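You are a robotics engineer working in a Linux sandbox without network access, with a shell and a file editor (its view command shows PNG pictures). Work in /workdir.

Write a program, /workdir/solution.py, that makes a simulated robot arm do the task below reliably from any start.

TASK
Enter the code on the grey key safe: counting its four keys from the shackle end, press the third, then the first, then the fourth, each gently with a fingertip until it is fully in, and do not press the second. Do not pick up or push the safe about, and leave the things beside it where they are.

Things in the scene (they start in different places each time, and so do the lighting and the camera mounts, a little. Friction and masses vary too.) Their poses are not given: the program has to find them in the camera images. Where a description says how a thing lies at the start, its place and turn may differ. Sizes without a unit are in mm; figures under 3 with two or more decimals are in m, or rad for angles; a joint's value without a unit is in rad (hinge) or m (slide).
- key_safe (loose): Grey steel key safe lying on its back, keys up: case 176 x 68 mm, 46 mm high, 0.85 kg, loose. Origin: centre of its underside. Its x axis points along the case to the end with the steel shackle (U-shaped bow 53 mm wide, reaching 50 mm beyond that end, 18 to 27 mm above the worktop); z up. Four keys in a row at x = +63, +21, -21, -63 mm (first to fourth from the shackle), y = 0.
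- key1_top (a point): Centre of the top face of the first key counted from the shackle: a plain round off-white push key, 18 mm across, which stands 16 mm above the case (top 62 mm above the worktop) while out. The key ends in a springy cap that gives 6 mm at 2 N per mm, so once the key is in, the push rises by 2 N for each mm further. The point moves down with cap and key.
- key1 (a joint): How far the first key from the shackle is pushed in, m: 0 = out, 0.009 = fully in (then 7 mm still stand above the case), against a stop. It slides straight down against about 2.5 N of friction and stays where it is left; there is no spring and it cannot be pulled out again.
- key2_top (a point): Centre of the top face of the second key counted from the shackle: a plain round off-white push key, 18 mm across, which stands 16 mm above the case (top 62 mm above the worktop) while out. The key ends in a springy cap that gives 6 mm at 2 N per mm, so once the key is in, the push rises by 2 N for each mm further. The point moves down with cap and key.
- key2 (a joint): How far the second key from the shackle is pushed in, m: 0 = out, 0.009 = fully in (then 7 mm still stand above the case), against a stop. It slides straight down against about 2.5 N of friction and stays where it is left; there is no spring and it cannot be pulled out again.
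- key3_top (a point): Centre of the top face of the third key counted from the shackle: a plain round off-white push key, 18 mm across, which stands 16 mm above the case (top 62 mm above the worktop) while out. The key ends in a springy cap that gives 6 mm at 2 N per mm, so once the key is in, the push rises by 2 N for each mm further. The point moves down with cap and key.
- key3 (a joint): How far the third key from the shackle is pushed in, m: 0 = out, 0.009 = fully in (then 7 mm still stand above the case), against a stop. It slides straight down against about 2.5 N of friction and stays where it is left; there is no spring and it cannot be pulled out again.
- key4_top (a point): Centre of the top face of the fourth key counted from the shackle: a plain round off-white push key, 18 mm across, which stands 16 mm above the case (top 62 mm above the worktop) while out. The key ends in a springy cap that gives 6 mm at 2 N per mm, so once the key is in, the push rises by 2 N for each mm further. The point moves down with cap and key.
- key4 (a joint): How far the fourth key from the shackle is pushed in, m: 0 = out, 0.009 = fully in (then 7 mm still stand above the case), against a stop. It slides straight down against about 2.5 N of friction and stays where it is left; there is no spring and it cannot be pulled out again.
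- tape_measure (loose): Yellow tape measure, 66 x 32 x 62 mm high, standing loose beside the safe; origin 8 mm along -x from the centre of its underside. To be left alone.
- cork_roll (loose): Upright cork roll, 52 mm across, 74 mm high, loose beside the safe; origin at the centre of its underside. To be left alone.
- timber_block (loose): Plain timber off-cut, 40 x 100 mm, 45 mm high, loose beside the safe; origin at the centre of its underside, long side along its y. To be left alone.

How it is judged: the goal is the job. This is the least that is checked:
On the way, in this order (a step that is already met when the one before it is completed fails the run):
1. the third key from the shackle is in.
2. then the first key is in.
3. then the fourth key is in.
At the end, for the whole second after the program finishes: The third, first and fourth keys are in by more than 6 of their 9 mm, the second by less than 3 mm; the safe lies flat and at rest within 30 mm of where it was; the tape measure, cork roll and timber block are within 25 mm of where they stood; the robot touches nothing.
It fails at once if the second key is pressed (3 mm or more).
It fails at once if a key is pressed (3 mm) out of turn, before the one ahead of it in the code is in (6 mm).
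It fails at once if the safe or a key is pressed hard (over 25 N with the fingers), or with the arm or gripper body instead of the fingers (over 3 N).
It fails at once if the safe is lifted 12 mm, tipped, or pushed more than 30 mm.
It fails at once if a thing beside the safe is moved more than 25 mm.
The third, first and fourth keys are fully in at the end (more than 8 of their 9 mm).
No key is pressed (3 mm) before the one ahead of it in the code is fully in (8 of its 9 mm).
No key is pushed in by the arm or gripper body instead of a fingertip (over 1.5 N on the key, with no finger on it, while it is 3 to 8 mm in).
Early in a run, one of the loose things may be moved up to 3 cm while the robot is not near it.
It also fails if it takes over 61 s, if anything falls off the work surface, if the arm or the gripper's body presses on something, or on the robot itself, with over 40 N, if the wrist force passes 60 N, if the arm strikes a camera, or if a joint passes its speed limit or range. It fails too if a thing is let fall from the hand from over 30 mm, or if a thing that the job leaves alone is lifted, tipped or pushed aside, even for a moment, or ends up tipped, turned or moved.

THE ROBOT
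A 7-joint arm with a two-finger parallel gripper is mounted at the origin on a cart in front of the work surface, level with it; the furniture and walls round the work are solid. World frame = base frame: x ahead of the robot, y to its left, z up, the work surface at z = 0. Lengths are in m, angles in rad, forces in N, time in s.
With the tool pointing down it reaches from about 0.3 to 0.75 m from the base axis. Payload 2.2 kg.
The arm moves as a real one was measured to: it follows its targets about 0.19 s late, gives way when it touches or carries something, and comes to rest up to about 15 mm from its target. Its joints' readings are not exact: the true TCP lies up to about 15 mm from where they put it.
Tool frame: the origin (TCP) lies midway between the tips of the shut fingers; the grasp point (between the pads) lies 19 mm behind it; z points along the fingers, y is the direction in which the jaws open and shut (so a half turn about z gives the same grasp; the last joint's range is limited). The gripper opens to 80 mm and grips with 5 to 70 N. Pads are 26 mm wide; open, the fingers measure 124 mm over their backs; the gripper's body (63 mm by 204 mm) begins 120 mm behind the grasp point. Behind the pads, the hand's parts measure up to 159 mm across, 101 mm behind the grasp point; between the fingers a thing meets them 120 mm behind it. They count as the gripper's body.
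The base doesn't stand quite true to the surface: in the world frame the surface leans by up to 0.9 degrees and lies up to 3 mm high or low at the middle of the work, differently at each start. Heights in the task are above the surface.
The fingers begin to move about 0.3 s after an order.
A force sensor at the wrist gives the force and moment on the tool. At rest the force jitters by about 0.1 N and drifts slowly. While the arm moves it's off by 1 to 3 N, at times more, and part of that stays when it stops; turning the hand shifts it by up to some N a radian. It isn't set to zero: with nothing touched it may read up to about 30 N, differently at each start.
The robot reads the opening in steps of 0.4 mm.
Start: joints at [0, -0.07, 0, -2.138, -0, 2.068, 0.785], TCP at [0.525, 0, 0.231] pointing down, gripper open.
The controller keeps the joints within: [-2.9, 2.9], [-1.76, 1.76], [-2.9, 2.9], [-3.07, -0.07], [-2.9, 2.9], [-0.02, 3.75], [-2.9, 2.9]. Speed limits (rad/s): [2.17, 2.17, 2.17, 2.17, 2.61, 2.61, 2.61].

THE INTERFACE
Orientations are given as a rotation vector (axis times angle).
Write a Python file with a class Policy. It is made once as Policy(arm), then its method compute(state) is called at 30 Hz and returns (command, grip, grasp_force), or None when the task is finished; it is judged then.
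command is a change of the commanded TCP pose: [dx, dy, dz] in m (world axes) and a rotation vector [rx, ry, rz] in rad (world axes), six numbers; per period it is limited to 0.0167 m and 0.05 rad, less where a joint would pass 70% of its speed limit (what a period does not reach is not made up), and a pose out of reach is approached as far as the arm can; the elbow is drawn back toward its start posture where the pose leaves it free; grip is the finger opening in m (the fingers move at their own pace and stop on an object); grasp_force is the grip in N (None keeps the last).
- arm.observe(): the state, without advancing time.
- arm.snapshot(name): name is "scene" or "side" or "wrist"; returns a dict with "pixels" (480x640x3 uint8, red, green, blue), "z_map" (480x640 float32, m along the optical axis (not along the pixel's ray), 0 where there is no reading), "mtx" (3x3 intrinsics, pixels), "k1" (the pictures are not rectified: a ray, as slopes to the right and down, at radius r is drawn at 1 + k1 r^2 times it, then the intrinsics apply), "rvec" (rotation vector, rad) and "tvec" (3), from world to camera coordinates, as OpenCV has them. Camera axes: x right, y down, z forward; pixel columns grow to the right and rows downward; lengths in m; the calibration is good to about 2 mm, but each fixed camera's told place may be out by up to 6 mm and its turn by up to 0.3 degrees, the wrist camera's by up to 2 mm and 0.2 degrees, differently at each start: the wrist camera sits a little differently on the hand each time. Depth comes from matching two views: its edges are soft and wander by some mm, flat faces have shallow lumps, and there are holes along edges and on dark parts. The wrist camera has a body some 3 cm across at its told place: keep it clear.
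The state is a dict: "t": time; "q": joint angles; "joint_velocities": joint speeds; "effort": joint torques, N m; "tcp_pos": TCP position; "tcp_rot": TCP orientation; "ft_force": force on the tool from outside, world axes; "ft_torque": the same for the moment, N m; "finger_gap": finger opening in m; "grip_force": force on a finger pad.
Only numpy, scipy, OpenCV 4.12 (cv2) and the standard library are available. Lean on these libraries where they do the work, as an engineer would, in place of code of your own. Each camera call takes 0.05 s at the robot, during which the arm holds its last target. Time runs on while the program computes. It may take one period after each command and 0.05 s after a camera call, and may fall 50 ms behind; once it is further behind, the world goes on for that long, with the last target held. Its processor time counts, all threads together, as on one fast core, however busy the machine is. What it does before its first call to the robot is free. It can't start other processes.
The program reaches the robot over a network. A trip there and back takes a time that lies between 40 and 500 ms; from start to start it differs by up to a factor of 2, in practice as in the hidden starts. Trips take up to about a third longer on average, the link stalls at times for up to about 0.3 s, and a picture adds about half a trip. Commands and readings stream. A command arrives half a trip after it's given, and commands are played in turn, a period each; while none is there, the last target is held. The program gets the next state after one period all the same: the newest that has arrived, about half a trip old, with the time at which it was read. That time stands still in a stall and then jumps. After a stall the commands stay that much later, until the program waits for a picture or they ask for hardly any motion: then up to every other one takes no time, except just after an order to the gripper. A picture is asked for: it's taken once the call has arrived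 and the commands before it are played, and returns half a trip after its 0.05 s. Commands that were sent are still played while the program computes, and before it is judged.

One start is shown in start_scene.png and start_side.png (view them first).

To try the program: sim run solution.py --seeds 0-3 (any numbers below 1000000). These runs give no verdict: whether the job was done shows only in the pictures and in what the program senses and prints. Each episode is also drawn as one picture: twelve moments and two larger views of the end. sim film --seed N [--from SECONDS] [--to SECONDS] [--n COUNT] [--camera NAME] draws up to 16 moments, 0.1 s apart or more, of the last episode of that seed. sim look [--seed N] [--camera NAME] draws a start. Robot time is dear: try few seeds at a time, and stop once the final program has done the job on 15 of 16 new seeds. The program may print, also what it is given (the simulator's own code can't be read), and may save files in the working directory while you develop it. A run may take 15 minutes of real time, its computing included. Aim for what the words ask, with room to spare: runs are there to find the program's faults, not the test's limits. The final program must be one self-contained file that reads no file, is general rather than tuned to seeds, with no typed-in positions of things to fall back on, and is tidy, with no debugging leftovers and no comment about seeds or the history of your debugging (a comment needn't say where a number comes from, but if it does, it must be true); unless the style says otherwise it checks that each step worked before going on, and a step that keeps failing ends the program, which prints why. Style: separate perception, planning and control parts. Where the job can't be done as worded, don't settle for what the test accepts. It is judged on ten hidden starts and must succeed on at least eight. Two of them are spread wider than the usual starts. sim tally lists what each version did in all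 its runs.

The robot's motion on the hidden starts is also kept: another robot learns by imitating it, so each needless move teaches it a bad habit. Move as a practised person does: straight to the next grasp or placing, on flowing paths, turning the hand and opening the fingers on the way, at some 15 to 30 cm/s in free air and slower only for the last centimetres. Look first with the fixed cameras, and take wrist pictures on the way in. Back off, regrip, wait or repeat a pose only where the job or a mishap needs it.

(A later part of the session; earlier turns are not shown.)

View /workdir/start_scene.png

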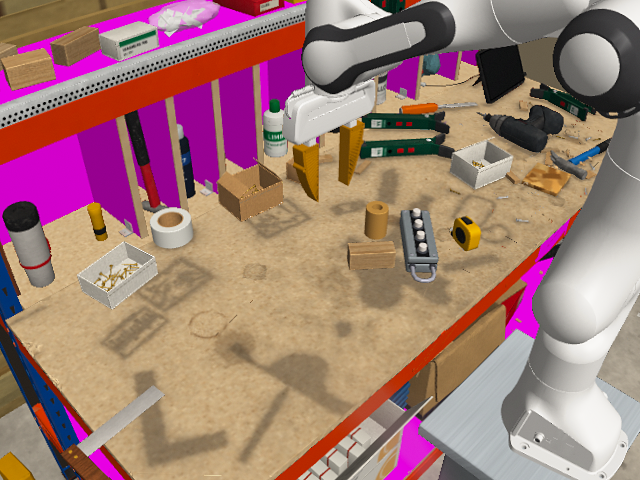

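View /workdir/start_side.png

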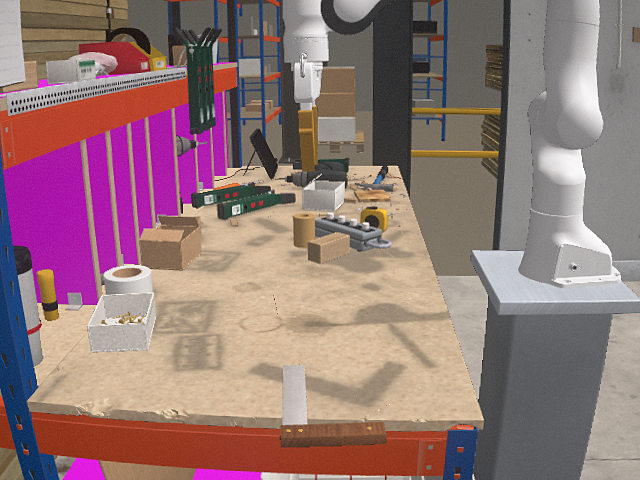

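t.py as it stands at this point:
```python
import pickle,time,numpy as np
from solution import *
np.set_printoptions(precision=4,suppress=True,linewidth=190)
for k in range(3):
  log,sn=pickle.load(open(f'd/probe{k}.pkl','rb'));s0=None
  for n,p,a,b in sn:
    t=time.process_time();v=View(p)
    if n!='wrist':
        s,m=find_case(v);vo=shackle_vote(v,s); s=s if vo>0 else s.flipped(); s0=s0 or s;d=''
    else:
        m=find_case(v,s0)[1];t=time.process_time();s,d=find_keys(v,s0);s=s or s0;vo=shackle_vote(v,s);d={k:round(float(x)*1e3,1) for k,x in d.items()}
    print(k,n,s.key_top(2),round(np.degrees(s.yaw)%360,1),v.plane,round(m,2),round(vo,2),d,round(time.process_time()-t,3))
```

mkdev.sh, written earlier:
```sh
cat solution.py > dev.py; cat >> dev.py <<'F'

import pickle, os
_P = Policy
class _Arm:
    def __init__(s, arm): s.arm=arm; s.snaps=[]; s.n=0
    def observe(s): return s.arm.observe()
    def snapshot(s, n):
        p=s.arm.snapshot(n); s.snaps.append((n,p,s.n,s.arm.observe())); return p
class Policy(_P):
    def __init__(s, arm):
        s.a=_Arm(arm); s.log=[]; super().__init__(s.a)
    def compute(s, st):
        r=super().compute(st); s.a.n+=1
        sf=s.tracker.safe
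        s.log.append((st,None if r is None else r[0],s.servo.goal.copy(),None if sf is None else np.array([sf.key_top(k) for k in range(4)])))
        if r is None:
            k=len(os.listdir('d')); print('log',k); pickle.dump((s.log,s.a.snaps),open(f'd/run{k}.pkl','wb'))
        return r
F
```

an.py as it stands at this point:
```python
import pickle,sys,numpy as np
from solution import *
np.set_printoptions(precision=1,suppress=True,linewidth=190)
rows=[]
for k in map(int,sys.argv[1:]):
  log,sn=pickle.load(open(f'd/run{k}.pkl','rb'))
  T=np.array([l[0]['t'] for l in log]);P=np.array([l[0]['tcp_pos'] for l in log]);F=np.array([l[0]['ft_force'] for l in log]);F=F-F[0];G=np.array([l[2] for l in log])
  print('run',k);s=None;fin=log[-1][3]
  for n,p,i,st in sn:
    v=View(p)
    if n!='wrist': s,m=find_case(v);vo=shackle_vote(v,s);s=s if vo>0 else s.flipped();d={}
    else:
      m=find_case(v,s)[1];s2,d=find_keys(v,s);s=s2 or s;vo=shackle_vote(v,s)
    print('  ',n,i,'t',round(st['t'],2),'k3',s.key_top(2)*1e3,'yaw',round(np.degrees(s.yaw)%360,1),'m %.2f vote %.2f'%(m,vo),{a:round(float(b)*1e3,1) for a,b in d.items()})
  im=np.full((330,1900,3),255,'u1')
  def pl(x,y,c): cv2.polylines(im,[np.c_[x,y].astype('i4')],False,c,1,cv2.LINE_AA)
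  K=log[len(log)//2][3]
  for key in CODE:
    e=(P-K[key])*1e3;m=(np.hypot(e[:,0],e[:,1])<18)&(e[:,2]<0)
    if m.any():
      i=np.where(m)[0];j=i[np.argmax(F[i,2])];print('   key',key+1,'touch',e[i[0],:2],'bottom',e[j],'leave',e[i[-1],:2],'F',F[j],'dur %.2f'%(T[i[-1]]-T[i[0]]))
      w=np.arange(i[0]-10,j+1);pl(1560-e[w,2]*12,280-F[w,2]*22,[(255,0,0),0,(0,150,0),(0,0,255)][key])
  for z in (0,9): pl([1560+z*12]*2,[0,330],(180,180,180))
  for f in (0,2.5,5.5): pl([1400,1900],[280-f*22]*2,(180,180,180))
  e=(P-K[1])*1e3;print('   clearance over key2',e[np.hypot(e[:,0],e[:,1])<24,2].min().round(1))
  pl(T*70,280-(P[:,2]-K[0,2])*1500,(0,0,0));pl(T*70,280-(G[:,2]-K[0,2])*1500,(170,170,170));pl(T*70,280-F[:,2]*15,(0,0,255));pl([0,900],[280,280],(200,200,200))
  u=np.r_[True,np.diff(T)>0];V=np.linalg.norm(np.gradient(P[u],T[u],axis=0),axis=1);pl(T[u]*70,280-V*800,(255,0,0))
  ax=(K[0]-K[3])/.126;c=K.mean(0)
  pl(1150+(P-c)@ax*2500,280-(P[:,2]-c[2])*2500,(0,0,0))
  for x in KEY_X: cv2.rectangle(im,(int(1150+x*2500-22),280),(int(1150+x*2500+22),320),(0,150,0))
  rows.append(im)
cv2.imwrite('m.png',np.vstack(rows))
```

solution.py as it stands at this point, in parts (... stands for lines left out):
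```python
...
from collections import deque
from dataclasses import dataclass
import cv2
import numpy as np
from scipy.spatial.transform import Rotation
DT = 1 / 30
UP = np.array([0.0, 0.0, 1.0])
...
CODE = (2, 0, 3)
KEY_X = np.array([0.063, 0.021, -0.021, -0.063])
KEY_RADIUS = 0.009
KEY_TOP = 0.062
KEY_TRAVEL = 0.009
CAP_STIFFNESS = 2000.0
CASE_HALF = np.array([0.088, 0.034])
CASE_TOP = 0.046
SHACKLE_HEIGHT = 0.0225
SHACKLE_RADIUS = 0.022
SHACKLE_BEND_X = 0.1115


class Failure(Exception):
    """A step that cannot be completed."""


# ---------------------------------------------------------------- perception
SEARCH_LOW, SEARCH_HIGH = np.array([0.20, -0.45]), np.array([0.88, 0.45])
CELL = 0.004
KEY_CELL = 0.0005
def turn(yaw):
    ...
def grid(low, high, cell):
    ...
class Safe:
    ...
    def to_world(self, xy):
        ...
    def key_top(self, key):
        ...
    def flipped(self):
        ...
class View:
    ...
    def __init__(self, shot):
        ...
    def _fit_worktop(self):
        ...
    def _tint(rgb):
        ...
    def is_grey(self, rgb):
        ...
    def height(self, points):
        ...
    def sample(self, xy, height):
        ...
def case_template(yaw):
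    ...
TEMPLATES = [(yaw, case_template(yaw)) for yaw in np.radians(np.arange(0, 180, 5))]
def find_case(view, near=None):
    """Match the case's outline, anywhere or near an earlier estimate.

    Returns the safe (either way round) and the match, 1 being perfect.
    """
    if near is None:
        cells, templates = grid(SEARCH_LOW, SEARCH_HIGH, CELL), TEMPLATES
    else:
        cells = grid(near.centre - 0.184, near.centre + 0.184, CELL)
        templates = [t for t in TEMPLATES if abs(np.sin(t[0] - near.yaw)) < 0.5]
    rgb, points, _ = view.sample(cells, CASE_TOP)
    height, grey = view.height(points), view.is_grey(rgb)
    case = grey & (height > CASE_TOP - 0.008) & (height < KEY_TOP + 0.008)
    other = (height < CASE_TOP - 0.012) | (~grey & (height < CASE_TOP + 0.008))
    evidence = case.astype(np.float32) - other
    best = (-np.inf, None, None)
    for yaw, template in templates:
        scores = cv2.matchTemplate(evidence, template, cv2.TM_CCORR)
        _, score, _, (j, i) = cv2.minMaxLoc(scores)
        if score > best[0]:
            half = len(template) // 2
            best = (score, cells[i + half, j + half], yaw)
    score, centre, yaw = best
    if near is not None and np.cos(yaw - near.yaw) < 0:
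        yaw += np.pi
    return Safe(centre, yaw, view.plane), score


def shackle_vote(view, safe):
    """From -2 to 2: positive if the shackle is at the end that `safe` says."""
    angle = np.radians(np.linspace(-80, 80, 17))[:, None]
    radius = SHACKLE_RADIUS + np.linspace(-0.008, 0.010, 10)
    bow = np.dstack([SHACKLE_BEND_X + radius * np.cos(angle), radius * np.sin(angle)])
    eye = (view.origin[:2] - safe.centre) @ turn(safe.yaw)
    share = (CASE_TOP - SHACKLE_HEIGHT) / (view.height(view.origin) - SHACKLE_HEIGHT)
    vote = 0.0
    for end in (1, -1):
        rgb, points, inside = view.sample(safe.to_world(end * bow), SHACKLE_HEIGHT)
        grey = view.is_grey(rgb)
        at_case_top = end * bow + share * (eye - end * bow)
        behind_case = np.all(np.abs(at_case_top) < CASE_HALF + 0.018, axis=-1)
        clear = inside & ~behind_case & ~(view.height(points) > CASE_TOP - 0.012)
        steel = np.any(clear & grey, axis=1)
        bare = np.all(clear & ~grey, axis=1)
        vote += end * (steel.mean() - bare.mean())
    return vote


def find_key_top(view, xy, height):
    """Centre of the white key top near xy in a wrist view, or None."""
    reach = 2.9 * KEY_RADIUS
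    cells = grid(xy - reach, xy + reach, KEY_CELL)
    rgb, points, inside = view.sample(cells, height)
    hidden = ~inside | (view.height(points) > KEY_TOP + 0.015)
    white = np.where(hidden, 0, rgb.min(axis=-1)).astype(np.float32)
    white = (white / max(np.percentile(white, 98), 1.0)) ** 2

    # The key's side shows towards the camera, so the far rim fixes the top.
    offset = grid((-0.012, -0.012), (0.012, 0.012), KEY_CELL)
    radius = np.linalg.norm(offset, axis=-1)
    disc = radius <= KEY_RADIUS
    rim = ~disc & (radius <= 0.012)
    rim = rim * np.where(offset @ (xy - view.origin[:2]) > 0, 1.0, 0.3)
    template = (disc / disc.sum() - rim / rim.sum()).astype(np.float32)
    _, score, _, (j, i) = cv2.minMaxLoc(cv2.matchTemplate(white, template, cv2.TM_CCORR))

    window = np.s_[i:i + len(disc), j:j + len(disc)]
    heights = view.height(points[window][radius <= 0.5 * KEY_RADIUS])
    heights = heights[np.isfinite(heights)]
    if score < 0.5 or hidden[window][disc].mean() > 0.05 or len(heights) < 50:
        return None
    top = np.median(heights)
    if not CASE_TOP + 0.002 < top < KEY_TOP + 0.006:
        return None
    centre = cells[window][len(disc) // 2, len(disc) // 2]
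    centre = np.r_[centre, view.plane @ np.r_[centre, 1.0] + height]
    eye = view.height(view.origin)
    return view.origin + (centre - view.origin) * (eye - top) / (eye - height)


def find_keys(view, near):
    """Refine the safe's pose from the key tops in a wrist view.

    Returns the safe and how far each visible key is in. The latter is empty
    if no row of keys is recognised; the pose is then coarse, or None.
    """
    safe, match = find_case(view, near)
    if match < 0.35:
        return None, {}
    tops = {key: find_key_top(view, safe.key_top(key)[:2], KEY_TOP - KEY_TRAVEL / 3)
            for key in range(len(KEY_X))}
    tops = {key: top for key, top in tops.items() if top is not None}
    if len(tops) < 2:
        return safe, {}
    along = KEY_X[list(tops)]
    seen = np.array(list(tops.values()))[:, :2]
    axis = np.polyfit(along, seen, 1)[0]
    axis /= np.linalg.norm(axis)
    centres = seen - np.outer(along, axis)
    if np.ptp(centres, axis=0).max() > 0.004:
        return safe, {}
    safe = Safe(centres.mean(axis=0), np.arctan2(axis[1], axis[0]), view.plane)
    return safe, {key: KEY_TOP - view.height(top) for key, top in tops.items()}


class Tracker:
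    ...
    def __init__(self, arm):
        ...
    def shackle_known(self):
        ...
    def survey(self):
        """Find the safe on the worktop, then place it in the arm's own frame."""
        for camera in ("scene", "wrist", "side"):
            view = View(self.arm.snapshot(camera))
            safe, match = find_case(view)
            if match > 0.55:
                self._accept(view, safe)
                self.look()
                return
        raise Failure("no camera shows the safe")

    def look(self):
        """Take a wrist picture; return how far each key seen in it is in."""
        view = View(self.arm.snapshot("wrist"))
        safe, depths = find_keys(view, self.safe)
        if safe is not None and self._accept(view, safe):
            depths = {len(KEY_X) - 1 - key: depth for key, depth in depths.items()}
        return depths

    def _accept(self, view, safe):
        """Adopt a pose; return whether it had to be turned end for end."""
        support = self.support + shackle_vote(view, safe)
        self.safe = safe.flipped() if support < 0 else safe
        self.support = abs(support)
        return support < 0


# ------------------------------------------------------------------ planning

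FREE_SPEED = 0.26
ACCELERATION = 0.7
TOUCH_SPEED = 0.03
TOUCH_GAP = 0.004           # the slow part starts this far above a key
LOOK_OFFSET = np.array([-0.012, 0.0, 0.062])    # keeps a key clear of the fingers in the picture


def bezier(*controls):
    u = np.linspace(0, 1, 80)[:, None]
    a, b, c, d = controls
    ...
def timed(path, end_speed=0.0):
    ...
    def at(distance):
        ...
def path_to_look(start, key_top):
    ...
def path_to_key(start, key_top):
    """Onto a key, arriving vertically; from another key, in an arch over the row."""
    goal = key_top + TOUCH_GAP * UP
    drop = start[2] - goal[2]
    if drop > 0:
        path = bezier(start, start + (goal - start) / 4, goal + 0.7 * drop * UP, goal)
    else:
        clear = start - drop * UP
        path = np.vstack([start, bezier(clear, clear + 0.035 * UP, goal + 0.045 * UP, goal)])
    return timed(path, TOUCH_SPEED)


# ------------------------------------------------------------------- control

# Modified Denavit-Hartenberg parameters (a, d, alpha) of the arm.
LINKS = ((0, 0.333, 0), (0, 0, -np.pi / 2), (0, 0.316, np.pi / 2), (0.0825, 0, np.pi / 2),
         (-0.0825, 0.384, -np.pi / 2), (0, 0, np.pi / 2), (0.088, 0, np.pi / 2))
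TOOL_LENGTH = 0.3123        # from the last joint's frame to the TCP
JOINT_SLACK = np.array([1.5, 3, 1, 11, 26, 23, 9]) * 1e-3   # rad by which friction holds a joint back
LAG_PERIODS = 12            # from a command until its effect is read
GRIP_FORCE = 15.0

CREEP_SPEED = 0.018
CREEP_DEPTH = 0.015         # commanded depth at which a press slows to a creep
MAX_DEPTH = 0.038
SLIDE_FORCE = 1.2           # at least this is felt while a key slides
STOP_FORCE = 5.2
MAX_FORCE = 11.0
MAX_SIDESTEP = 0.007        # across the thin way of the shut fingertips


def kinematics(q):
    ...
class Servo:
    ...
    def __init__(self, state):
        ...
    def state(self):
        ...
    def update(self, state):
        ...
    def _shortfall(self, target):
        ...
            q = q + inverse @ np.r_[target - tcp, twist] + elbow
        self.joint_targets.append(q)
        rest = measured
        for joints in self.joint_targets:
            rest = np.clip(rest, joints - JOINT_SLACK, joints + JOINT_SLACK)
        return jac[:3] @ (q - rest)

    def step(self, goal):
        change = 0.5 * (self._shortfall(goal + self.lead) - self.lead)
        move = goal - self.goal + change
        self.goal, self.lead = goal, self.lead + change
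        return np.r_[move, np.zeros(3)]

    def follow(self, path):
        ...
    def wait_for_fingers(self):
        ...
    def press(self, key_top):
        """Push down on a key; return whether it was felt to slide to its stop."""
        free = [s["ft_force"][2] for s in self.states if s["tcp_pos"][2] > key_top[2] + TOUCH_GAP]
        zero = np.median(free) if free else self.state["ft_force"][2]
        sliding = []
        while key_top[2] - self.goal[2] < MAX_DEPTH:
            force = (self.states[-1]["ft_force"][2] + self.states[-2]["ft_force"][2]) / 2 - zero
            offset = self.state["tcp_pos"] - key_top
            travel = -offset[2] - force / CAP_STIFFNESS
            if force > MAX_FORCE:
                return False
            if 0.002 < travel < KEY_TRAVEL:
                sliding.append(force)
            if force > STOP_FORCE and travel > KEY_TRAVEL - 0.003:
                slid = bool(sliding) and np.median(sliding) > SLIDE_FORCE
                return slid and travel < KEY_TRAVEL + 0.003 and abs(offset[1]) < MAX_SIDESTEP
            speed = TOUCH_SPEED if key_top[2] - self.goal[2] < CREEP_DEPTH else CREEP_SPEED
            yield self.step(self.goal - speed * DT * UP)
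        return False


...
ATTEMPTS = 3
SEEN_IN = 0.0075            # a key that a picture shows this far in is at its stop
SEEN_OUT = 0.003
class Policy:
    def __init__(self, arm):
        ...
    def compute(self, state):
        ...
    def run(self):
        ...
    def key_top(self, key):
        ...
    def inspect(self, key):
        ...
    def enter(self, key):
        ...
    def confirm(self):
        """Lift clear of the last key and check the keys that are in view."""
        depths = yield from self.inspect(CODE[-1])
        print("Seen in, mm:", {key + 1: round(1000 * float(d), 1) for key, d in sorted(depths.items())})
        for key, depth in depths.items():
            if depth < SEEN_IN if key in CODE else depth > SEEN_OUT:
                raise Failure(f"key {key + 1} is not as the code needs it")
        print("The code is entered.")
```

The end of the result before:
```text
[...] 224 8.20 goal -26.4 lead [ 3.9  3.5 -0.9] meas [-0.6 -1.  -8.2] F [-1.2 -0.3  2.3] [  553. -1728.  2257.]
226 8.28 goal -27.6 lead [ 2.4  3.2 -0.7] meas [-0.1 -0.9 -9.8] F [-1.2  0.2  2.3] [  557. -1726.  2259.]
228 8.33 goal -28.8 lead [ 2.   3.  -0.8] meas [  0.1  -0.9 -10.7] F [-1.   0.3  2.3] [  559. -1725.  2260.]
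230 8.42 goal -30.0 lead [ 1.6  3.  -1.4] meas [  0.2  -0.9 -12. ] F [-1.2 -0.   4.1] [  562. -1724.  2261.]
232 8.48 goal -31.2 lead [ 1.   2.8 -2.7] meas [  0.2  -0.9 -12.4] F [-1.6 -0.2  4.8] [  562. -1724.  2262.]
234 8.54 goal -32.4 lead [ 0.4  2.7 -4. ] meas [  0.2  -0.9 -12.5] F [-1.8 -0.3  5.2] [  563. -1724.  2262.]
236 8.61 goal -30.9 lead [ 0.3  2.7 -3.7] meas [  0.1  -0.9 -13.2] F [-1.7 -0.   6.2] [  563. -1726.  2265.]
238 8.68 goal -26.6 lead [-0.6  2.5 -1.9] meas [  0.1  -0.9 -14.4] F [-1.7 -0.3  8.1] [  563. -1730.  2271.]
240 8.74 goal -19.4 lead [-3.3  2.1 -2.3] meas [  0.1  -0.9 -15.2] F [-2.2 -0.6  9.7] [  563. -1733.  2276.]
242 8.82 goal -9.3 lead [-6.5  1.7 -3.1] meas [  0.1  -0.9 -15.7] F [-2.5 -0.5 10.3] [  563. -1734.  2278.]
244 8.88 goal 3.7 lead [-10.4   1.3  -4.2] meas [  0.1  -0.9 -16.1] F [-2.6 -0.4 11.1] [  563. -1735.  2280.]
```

```bash
cd /workdir; python3 - <<'E'
s=open('solution.py').read()
def rep(a,b):
    global s
    assert s.count(a)==1,a
    s=s.replace(a,b)
rep("LAG_PERIODS = 12            # from a command until its effect is read","LAG_PERIODS = 24            # from a command until its full effect is read")
rep('''    def step(self, goal):
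        change = 0.5 * (self._shortfall(goal + self.lead) - self.lead)''','''    def step(self, goal, lead_gain=0.5):
        change = lead_gain * (self._shortfall(goal + self.lead) - self.lead)''')
rep("self.step(self.goal - speed * DT * UP)","self.step(self.goal - speed * DT * UP, lead_gain=0.0)")
rep("CREEP_SPEED = 0.018","CREEP_SPEED = 0.013")
rep("CREEP_DEPTH = 0.015 ","CREEP_DEPTH = 0.012 ")
rep("MAX_DEPTH = 0.038","MAX_DEPTH = 0.034")
rep("TOUCH_GAP = 0.004 ","TOUCH_GAP = 0.007 ")
rep("clear + 0.035 * UP, goal + 0.045 * UP","clear + 0.04 * UP, goal + 0.04 * UP")
rep('''    tops = {key: find_key_top(view, safe.key_top(key)[:2], KEY_TOP - KEY_TRAVEL / 3)
            for key in range(len(KEY_X))}
    tops = {key: top for key, top in tops.items() if top is not None}
''','''    tops = find_key_tops(view, safe)
''')
rep('''def find_keys(view, near):''','''def find_key_tops(view, safe):
    """The tops of those keys that show near where `safe` puts them."""
    tops = {key: find_key_top(view, safe.key_top(key)[:2], KEY_TOP - KEY_TRAVEL / 3)
            for key in range(len(KEY_X))}
    return {key: top for key, top in tops.items() if top is not None}


def key_depths(view, tops):
    return {key: KEY_TOP - view.height(top) for key, top in tops.items()}


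def find_keys(view, near):''')
rep("    return safe, {key: KEY_TOP - view.height(top) for key, top in tops.items()}","    return safe, key_depths(view, tops)")
rep('''        """Take a wrist picture; return how far each key seen in it is in."""''','''        """Refine the pose with a wrist picture; return how far each key seen is in."""''')
rep('''    def _accept(self''','''    def read_keys(self):
        """How far each key in a wrist picture is in, the pose being known."""
        view = View(self.arm.snapshot("wrist"))
        return key_depths(view, find_key_tops(view, self.safe))

    def _accept(self''')
rep('''        depths = yield from self.inspect(CODE[-1])
''','''        last = CODE[-1]
        yield from self.servo.follow(path_to_look(self.servo.goal, self.key_top(last)))
        depths = self.tracker.read_keys()
        if last not in depths:
            depths = yield from self.inspect(last)
''')
rep("if match > 0.55:","if match > 0.42:")
open('solution.py','w').write(s)
E
cat > t5.py <<'E'
import pickle,numpy as np
from solution import *
row=[]
for k in range(3,10):
  log,sn=pickle.load(open(f'd/run{k}.pkl','rb'));v=View(sn[0][1]);s,m=find_case(v)
  g=s.to_world(grid((-.16,-.06),(.16,.06),.0009));rgb,P,_=v.sample(g,SHACKLE_HEIGHT)
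  t=v._tint(rgb)/v.worktop_tint
  row.append(np.hstack([rgb[...,::-1],cv2.applyColorMap(np.clip((t-.9)/.7*255,0,255).astype('u1'),cv2.COLORMAP_TURBO)*np.where(t>1.22,1,.4)[...,None]]).astype('u1'))
  K=log[sn[3][2]-1][3];ax=K[0]-K[3];v=View(sn[3][1]);s=Safe(K.mean(0)[:2],np.arctan2(ax[1],ax[0]),v.plane)
  print(k,key_depths(v,find_key_tops(v,s)),v.origin[2]-.1844-K[0,2])
top=np.hstack(row);b=np.hstack([sn[i][1]['pixels'][...,::-1] for i in (1,2,3)])
cv2.imwrite('m.png',np.vstack([np.pad(top,((0,0),(0,1920-top.shape[1]),(0,0))),b]))
E
python3 t5.py
```

View /workdir/m.png

```text
3 {0: np.float64(0.00874874095267704), 1: np.float64(-0.00016533337966323502), 2: np.float64(0.008919811011985988), 3: np.float64(0.008864697342943748)} 0.04018508677380202
4 {1: np.float64(-0.00010988093982201158), 2: np.float64(0.008958102519125502), 3: np.float64(0.009051723903878407)} 0.034290312139958444
5 {0: np.float64(0.009089128801169119), 1: np.float64(8.649146570100658e-05), 2: np.float64(0.009110231606387867), 3: np.float64(0.009268147541252832)} 0.03420186800606968
6 {0: np.float64(0.008998580930683411), 1: np.float64(-0.00015770402822307822), 2: np.float64(0.009157733521847365), 3: np.float64(0.008912406217600422)} 0.0374945559144141
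7 {0: np.float64(0.009132692423858037), 1: np.float64(0.00010177195760568969), 2: np.float64(0.009372154762146485), 3: np.float64(0.009219329066230762)} 0.04025358185460064
8 {0: np.float64(0.009132999518626159), 1: np.float64(-8.913859244577549e-05), 2: np.float64(0.009224842831258386), 3: np.float64(0.009105023882060928)} 0.03507628202577266
9 {3: np.float64(0.009039381038333877)} 0.03987078300444572
```

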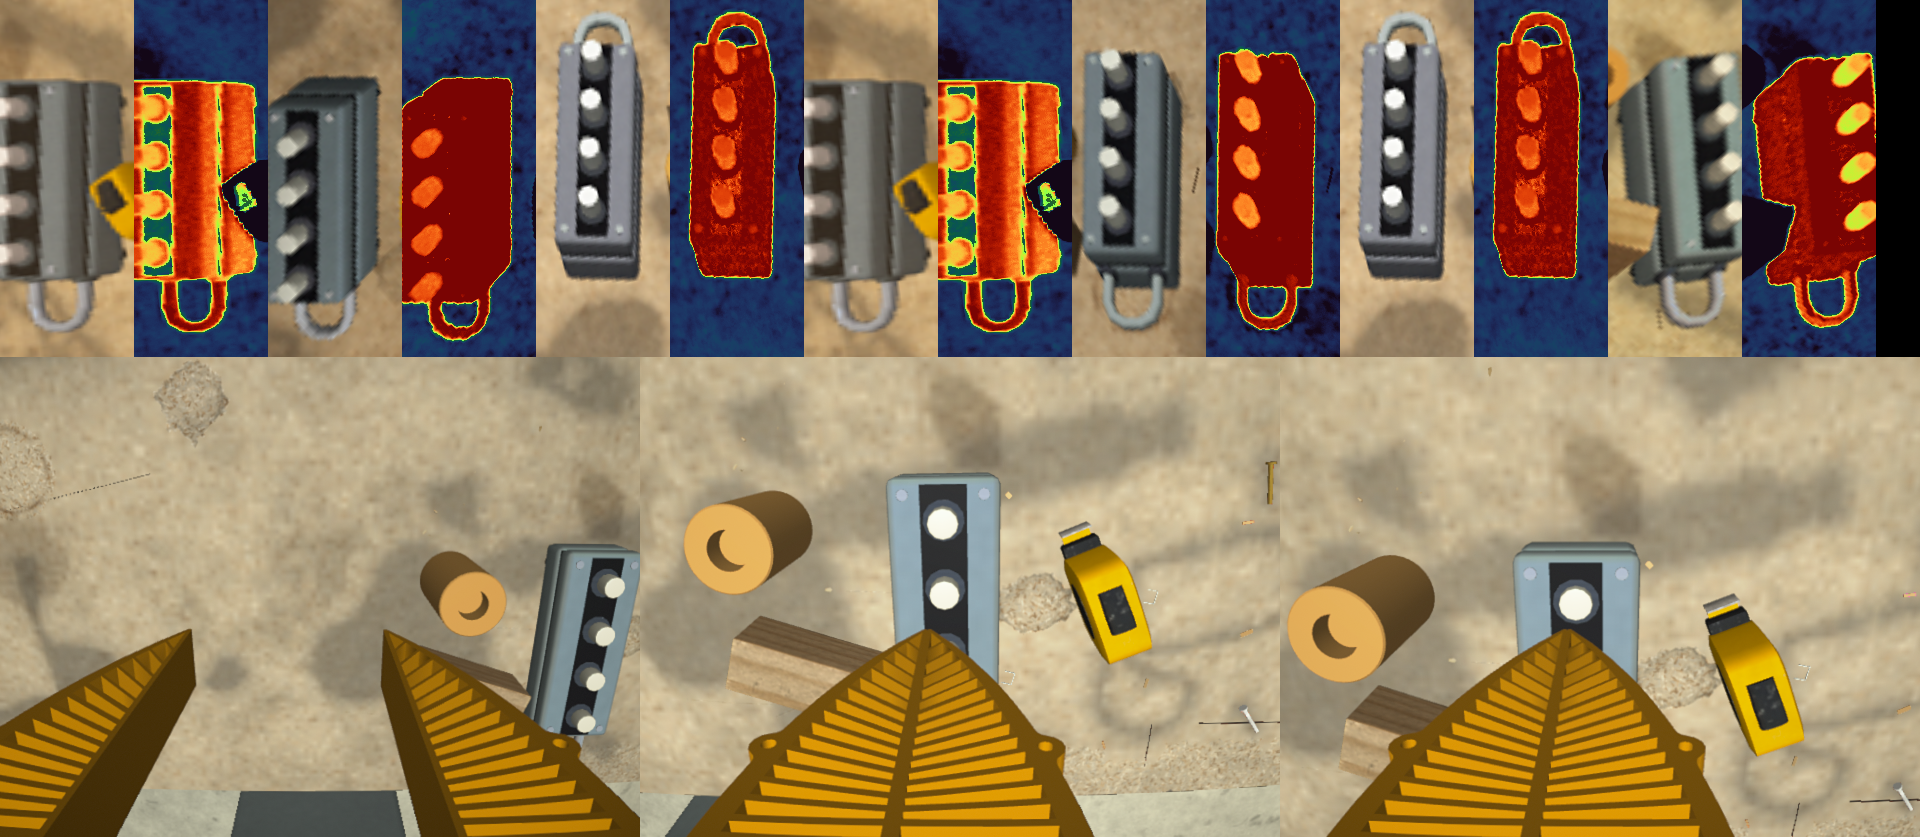

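```bash
cd /workdir; python3 - <<'E'
s=open('solution.py').read()
a=s.index("def shackle_vote");b=s.index("def find_key_top(")
s=s[:a]+'''def shackle_vote(view, safe):
    """From -2 to 2: positive if the shackle is at the end that `safe` says."""
    zone = grid((0.104, -0.036), (0.146, 0.036), 0.002)
    eye = (view.origin[:2] - safe.centre) @ turn(safe.yaw)
    eye_height = view.height(view.origin)
    vote = 0.0
    for end in (1, -1):
        places = end * zone
        rgb, points, clear = view.sample(safe.to_world(places), SHACKLE_HEIGHT)
        clear &= ~(view.height(points) > CASE_TOP - 0.012)
        # Lines of sight that graze the case would show its grey instead.
        for height, margin in ((CASE_TOP, 0.018), (0.0, 0.008)):
            crossing = places + (eye - places) * (height - SHACKLE_HEIGHT) / (eye_height - SHACKLE_HEIGHT)
            clear &= np.any(np.abs(crossing) > CASE_HALF + margin, axis=-1)
        if clear.any():
            steel = view.is_grey(rgb)[clear].mean()
            vote += end * clear.mean() * np.clip(steel / 0.06 - 1, -1, 1)
    return vote


'''+s[b:]
s=s.replace("SHACKLE_RADIUS = 0.022\nSHACKLE_BEND_X = 0.1115\n","")
s=s.replace('''    other = (height < CASE_TOP - 0.012) | (~grey & (height < CASE_TOP + 0.008))
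''','''    coloured = ~grey & (rgb.max(axis=-1) > 70)
    other = (height < CASE_TOP - 0.012) | (coloured & (height < CASE_TOP + 0.008))
''')
open('solution.py','w').write(s)
E
python3 t.py | grep -v wrist;python3 an.py 3 4 5 7 9 | grep vote | cut -c1-100; sh mkdev.sh; sim run dev.py --seeds 17,30-33 | grep -v drawn; python3 an.py 10 11 12 13 14
```

View /workdir/m.png

```text
0 scene [ 0.4942 -0.1605  0.0518] 150.0 [ 0.0059  0.0139 -0.0109] 0.82 0.89  0.025
0 side [ 0.5062 -0.1405  0.0518] 150.0 [ 0.006   0.0133 -0.0114] 0.59 0.79  0.02
0 scene [ 0.4982 -0.1645  0.0514] 150.0 [ 0.0059  0.015  -0.0111] 0.83 0.89  0.02
0 side [ 0.5102 -0.1405  0.0521] 150.0 [ 0.0053  0.0129 -0.0108] 0.57 0.8  0.02
1 scene [ 0.627  -0.1771  0.062 ] 205.0 [ 0.019   0.0011 -0.0117] 0.74 -1.71  0.022
1 side [ 0.5622 -0.1931  0.067 ] 275.0 [ 0.0165 -0.0025 -0.0047] 0.43 0.0  0.019
1 scene [ 0.623  -0.1811  0.0614] 205.0 [ 0.0162  0.0008 -0.0105] 0.45 -0.93  0.021
1 side [ 0.5662 -0.1891  0.0664] 275.0 [ 0.0171 -0.0007 -0.0054] 0.37 0.0  0.02
2 scene [0.5032 0.1537 0.0624] 250.0 [-0.0088  0.0015  0.0046] 0.79 -1.67  0.02
2 side [0.5072 0.1697 0.0635] 250.0 [-0.0113 -0.0007  0.0073] 0.68 -0.27  0.02
2 scene [0.4992 0.1537 0.0624] 250.0 [-0.0095  0.0014  0.0049] 0.81 -1.67  0.019
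2 side [0.5032 0.1697 0.0637] 250.0 [-0.014  -0.0012  0.0089] 0.7 -0.27  0.019
   scene 0 t 0.21 k3 [ 571.9 -131.5   61.3] yaw 40.0 m 0.66 vote 1.79 {}
   wrist 0 t 0.47 k3 [ 584.9 -146.8   63.8] yaw 40.6 m 0.87 vote 0.82 {0: -0.3, 1: -0.1, 2: -0.1, 3:
   wrist 34 t 2.02 k3 [ 580.  -147.8   62. ] yaw 40.6 m 0.82 vote 1.19 {0: -0.3, 1: -0.2, 2: -0.0, 3
   wrist 247 t 9.62 k3 [ 578.7 -147.1   61.7] yaw 40.7 m 0.80 vote 0.58 {0: 8.7, 1: -0.2, 2: 8.9, 3:
   scene 0 t 0.29 k3 [519.1  44.2  58.8] yaw 5.0 m 0.79 vote 1.34 {}
   wrist 0 t 0.68 k3 [538.1  23.8  59.1] yaw 4.9 m 0.90 vote 1.08 {0: 0.1, 1: -0.2, 2: 0.2, 3: -0.1}
   wrist 24 t 1.88 k3 [537.7  26.5  59.7] yaw 5.2 m 0.78 vote 0.42 {0: 0.3, 1: -0.0, 2: 0.2, 3: -0.1
   wrist 247 t 9.95 k3 [536.2  28.5  60. ] yaw 5.2 m 0.68 vote 0.05 {1: -0.1, 2: 9.0, 3: 9.0}
   scene 0 t 0.28 k3 [433.5 124.2  63.1] yaw 300.0 m 0.82 vote -1.05 {}
   wrist 0 t 0.75 k3 [451.8 106.3  62.2] yaw 299.0 m 0.67 vote 1.20 {0: -0.1, 1: -0.3}
   wrist 32 t 2.3 k3 [452.3 111.6  64.4] yaw 299.2 m 0.81 vote 1.44 {0: -0.1, 1: 0.1, 2: 0.1, 3: 0.1
   wrist 267 t 10.72 k3 [452.4 113.2  64.7] yaw 299.4 m 0.86 vote 1.24 {0: 9.1, 1: 0.1, 2: 9.2, 3: 9
   scene 0 t 0.2 k3 [616.9 167.   64.3] yaw 115.0 m 0.84 vote 1.12 {}
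   wrist 0 t 0.47 k3 [632.1 154.9  63.7] yaw 114.7 m 0.76 vote 0.61 {1: 0.0, 2: 0.2, 3: -0.2}
   wrist 36 t 1.95 k3 [634.4 156.1  64.2] yaw 114.7 m 0.90 vote 1.45 {0: -0.1, 1: 0.1, 2: 0.1, 3: -0
   wrist 258 t 9.71 k3 [632.6 156.2  63.6] yaw 114.8 m 0.77 vote 1.31 {0: 9.1, 1: 0.1, 2: 9.4, 3: 9.
   scene 0 t 0.23 k3 [ 460.9 -231.8   58.8] yaw 175.0 m 0.76 vote 1.34 {}
   wrist 0 t 0.53 k3 [ 468.3 -251.    65.1] yaw 180.0 m 0.71 vote 0.95 {0: 0.0, 1: -0.0, 2: -0.1, 3:
   wrist 44 t 2.31 k3 [ 461.1 -251.7   62.9] yaw 180.0 m 0.57 vote 0.91 {2: 0.3, 3: 0.1}
   wrist 290 t 10.97 k3 [ 461.1 -251.7   62.9] yaw 180.0 m 0.33 vote 1.00 {}
   wrist 307 t 11.84 k3 [ 465.1 -251.7   62.6] yaw 180.0 m 0.41 vote 1.00 {}
   wrist 324 t 12.73 k3 [ 461.3 -254.1   62.5] yaw 180.0 m 0.47 vote 1.00 {2: 9.1, 3: 8.8}
seed 17: ran (12.88 s)
  peaks (forces smoothed over 0.04 s; joint_speed as a share of its limit): {'wrist_N': 10.03, 'joint_speed': 0.31}
  printed:
    Key 3: stop felt.
    Key 1: stop felt.
    Key 4: stop felt.
    Seen in, mm: {4: 8.9}
    The code is entered.
    log 10
seed 30: ran (12.72 s)
  peaks (forces smoothed over 0.04 s; joint_speed as a share of its limit): {'wrist_N': 8.49, 'joint_speed': 0.23}
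  printed:
    Key 3: stop felt.
    Key 1: stop felt.
    Key 4: stop felt.
    Seen in, mm: {1: 9.1, 2: -0.2, 3: 8.8, 4: 8.9}
    The code is entered.
    log 11
seed 31: ran (15.23 s)
  peaks (forces smoothed over 0.04 s; joint_speed as a share of its limit): {'wrist_N': 9.69, 'joint_speed': 0.33}
  printed:
    Key 3: stop felt.
    Key 1: stop felt.
    Key 4: stop not felt, seen 9.2 mm in.
    Seen in, mm: {3: 9.1, 4: 9.4}
    The code is entered.
    log 13
seed 32: ran (13.43 s)
  peaks (forces smoothed over 0.04 s; joint_speed as a share of its limit): {'wrist_N': 9.15, 'joint_speed': 0.46}
  printed:
    Key 3: stop felt.
    Key 1: stop felt.
    Key 4: stop felt.
    Seen in, mm: {4: 9.1}
    The code is entered.
    log 12
seed 33: ran (12.42 s)
  peaks (forces smoothed over 0.04 s; joint_speed as a share of its limit): {'wrist_N': 8.71, 'joint_speed': 0.28}
  printed:
    Key 3: stop felt.
    Key 1: stop felt.
    Key 4: stop felt.
    Seen in, mm: {1: 9.3, 2: 0.4, 3: 9.3, 4: 9.3}
    The code is entered.
    log 14
5 run
run 10
   scene 0 t 0.23 k3 [ 460.9 -231.8   58.8] yaw 175.0 m 0.76 vote 1.34 {}
   wrist 0 t 0.53 k3 [ 468.3 -251.    65.1] yaw 180.0 m 0.71 vote 0.95 {0: 0.0, 1: -0.0, 2: -0.1, 3: 0.0}
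   wrist 44 t 2.31 k3 [ 461.1 -251.7   62.9] yaw 180.0 m 0.57 vote 0.91 {2: 0.3, 3: 0.1}
   wrist 306 t 11.5 k3 [ 461.1 -251.7   62.9] yaw 180.0 m 0.33 vote 1.00 {}
   key 3 touch [-4.2  2.5] bottom [ -3.8   2.7 -13.8] leave [-4.7  2. ] F [-2.7  0.6  7.4] dur 1.75
   key 1 touch [-3.8  1.7] bottom [ -3.6   1.8 -14.6] leave [-2.7  3.1] F [-3.1  1.3  9.2] dur 1.80
   key 4 touch [-2.3  3.4] bottom [ -1.8   3.1 -14.6] leave [-2.   3.1] F [-2.8  2.5  7.9] dur 2.08
   clearance over key2 15.7
run 11
   scene 0 t 0.26 k3 [568.4 126.7  64.6] yaw 280.0 m 0.83 vote -1.22 {}
   wrist 0 t 0.62 k3 [582.4 108.5  60. ] yaw 279.0 m 0.89 vote 1.55 {0: -0.3, 1: -0.1, 2: -0.2, 3: -0.3}
   wrist 30 t 1.97 k3 [583.7 110.2  60.6] yaw 278.9 m 0.90 vote 1.45 {0: 0.1, 1: -0.2, 2: -0.2, 3: -0.0}
   wrist 298 t 11.32 k3 [582.3 110.7  61. ] yaw 279.1 m 0.84 vote 1.16 {0: 9.1, 1: -0.2, 2: 8.9, 3: 8.9}
   key 3 touch [ 2.7 -1.2] bottom [  2.9  -1.2 -10.8] leave [ 0.5 -1.5] F [-2.9 -0.6  7.5] dur 1.63
   key 1 touch [-0.9 -3.6] bottom [ -0.6  -3.6 -11.2] leave [-2.  -0.2] F [-2.7 -0.3  7.1] dur 1.75
   key 4 touch [-4.4  0.8] bottom [ -4.1   0.7 -10.3] leave [-3.8  0.5] F [-3.3  0.3  7.7] dur 1.63
   clearance over key2 15.7
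run 12
   scene 0 t 0.28 k3 [628.9 115.8  65.5] yaw 185.0 m 0.80 vote -1.27 {}
   wrist 0 t 0.68 k3 [646.4 100.2  66.6] yaw 185.0 m 0.69 vote 0.82 {0: -0.1, 1: 0.0, 2: -0.0}
   wrist 33 t 2.19 k3 [647.5 100.9  66.3] yaw 184.9 m 0.62 vote 0.81 {2: 0.2, 3: -0.4}
   wrist 311 t 12.03 k3 [647.5 100.9  66.3] yaw 184.9 m 0.32 vote 1.00 {}
   key 3 touch [ 2.3 -0.4] bottom [  2.6  -0.4 -12.8] leave [ 0.4 -0.2] F [-2.6 -0.4  7.2] dur 1.97
   key 1 touch [-1.1  0.3] bottom [ -0.9   0.5 -12.5] leave [-1.4 -0.2] F [-2.   0.2  9.3] dur 2.12
   key 4 touch [-5.4 -2.5] bottom [ -4.6  -2.4 -13.3] leave [-2.7 -1.9] F [-0.4 -0.7  7.4] dur 2.09
   clearance over key2 21.3
run 13
   scene 0 t 0.23 k3 [ 496.1 -139.5   66.4] yaw 140.0 m 0.81 vote 0.71 {}
   wrist 0 t 0.57 k3 [ 512.3 -166.4   66.6] yaw 138.4 m 0.74 vote 1.37 {1: -0.0, 2: 0.5, 3: 0.2}
   wrist 35 t 2.13 k3 [ 507.3 -166.6   64.4] yaw 138.6 m 0.70 vote 1.12 {2: 0.2, 3: -0.1}
   wrist 309 t 11.8 k3 [ 507.6 -166.2   63.5] yaw 140.0 m 0.50 vote 0.98 {}
   wrist 325 t 12.81 k3 [ 506.7 -168.4   63.5] yaw 138.6 m 0.60 vote 0.95 {2: 9.0, 3: 9.2}
   wrist 342 t 13.83 k3 [ 506.8 -167.4   63.5] yaw 138.1 m 0.59 vote 0.86 {2: 9.0, 3: 9.4}
   key 3 touch [0.1 0.2] bottom [  0.6   0.2 -13.6] leave [-2.9  1.8] F [-2.9  0.8  7.4] dur 1.89
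   key 1 touch [-4.2  0.7] bottom [ -3.7   0.5 -12.6] leave [-3.9  0.7] F [-2.7  1.7  8.7] dur 1.51
   key 4 touch [-2.9  2.3] bottom [ -2.3   2.2 -15.2] leave [-2.1  2.1] F [-3.9  1.3  8.9] dur 2.43
   clearance over key2 17.9
run 14
   scene 0 t 0.2 k3 [560.   11.2  58.7] yaw 235.0 m 0.71 vote -1.77 {}
   wrist 0 t 0.47 k3 [584.1  -0.5  63.5] yaw 234.4 m 0.89 vote 1.54 {0: -0.0, 1: 0.6, 2: 0.4, 3: 0.0}
   wrist 25 t 1.59 k3 [583.7   0.2  62.6] yaw 234.3 m 0.77 vote 1.41 {0: 0.4, 1: 0.4, 2: -0.0, 3: 0.5}
   wrist 297 t 11.05 k3 [582.2   0.6  62.3] yaw 234.6 m 0.71 vote 1.41 {0: 9.2, 1: 0.4, 2: 9.3, 3: 9.3}
   key 3 touch [ 2.3 -0.2] bottom [  2.5  -0.2 -13.3] leave [-0.7 -0.4] F [-2.7 -0.3  7.6] dur 1.93
   key 1 touch [-4.2 -2.7] bottom [ -4.   -2.5 -13.7] leave [-2.8 -0.2] F [-3.1 -1.1  8.1] dur 1.88
   key 4 touch [-4.5  2.6] bottom [ -4.3   2.5 -13.2] leave [-2.9  1.2] F [-2.4  1.1  7.3] dur 2.00
   clearance over key2 20.2
```

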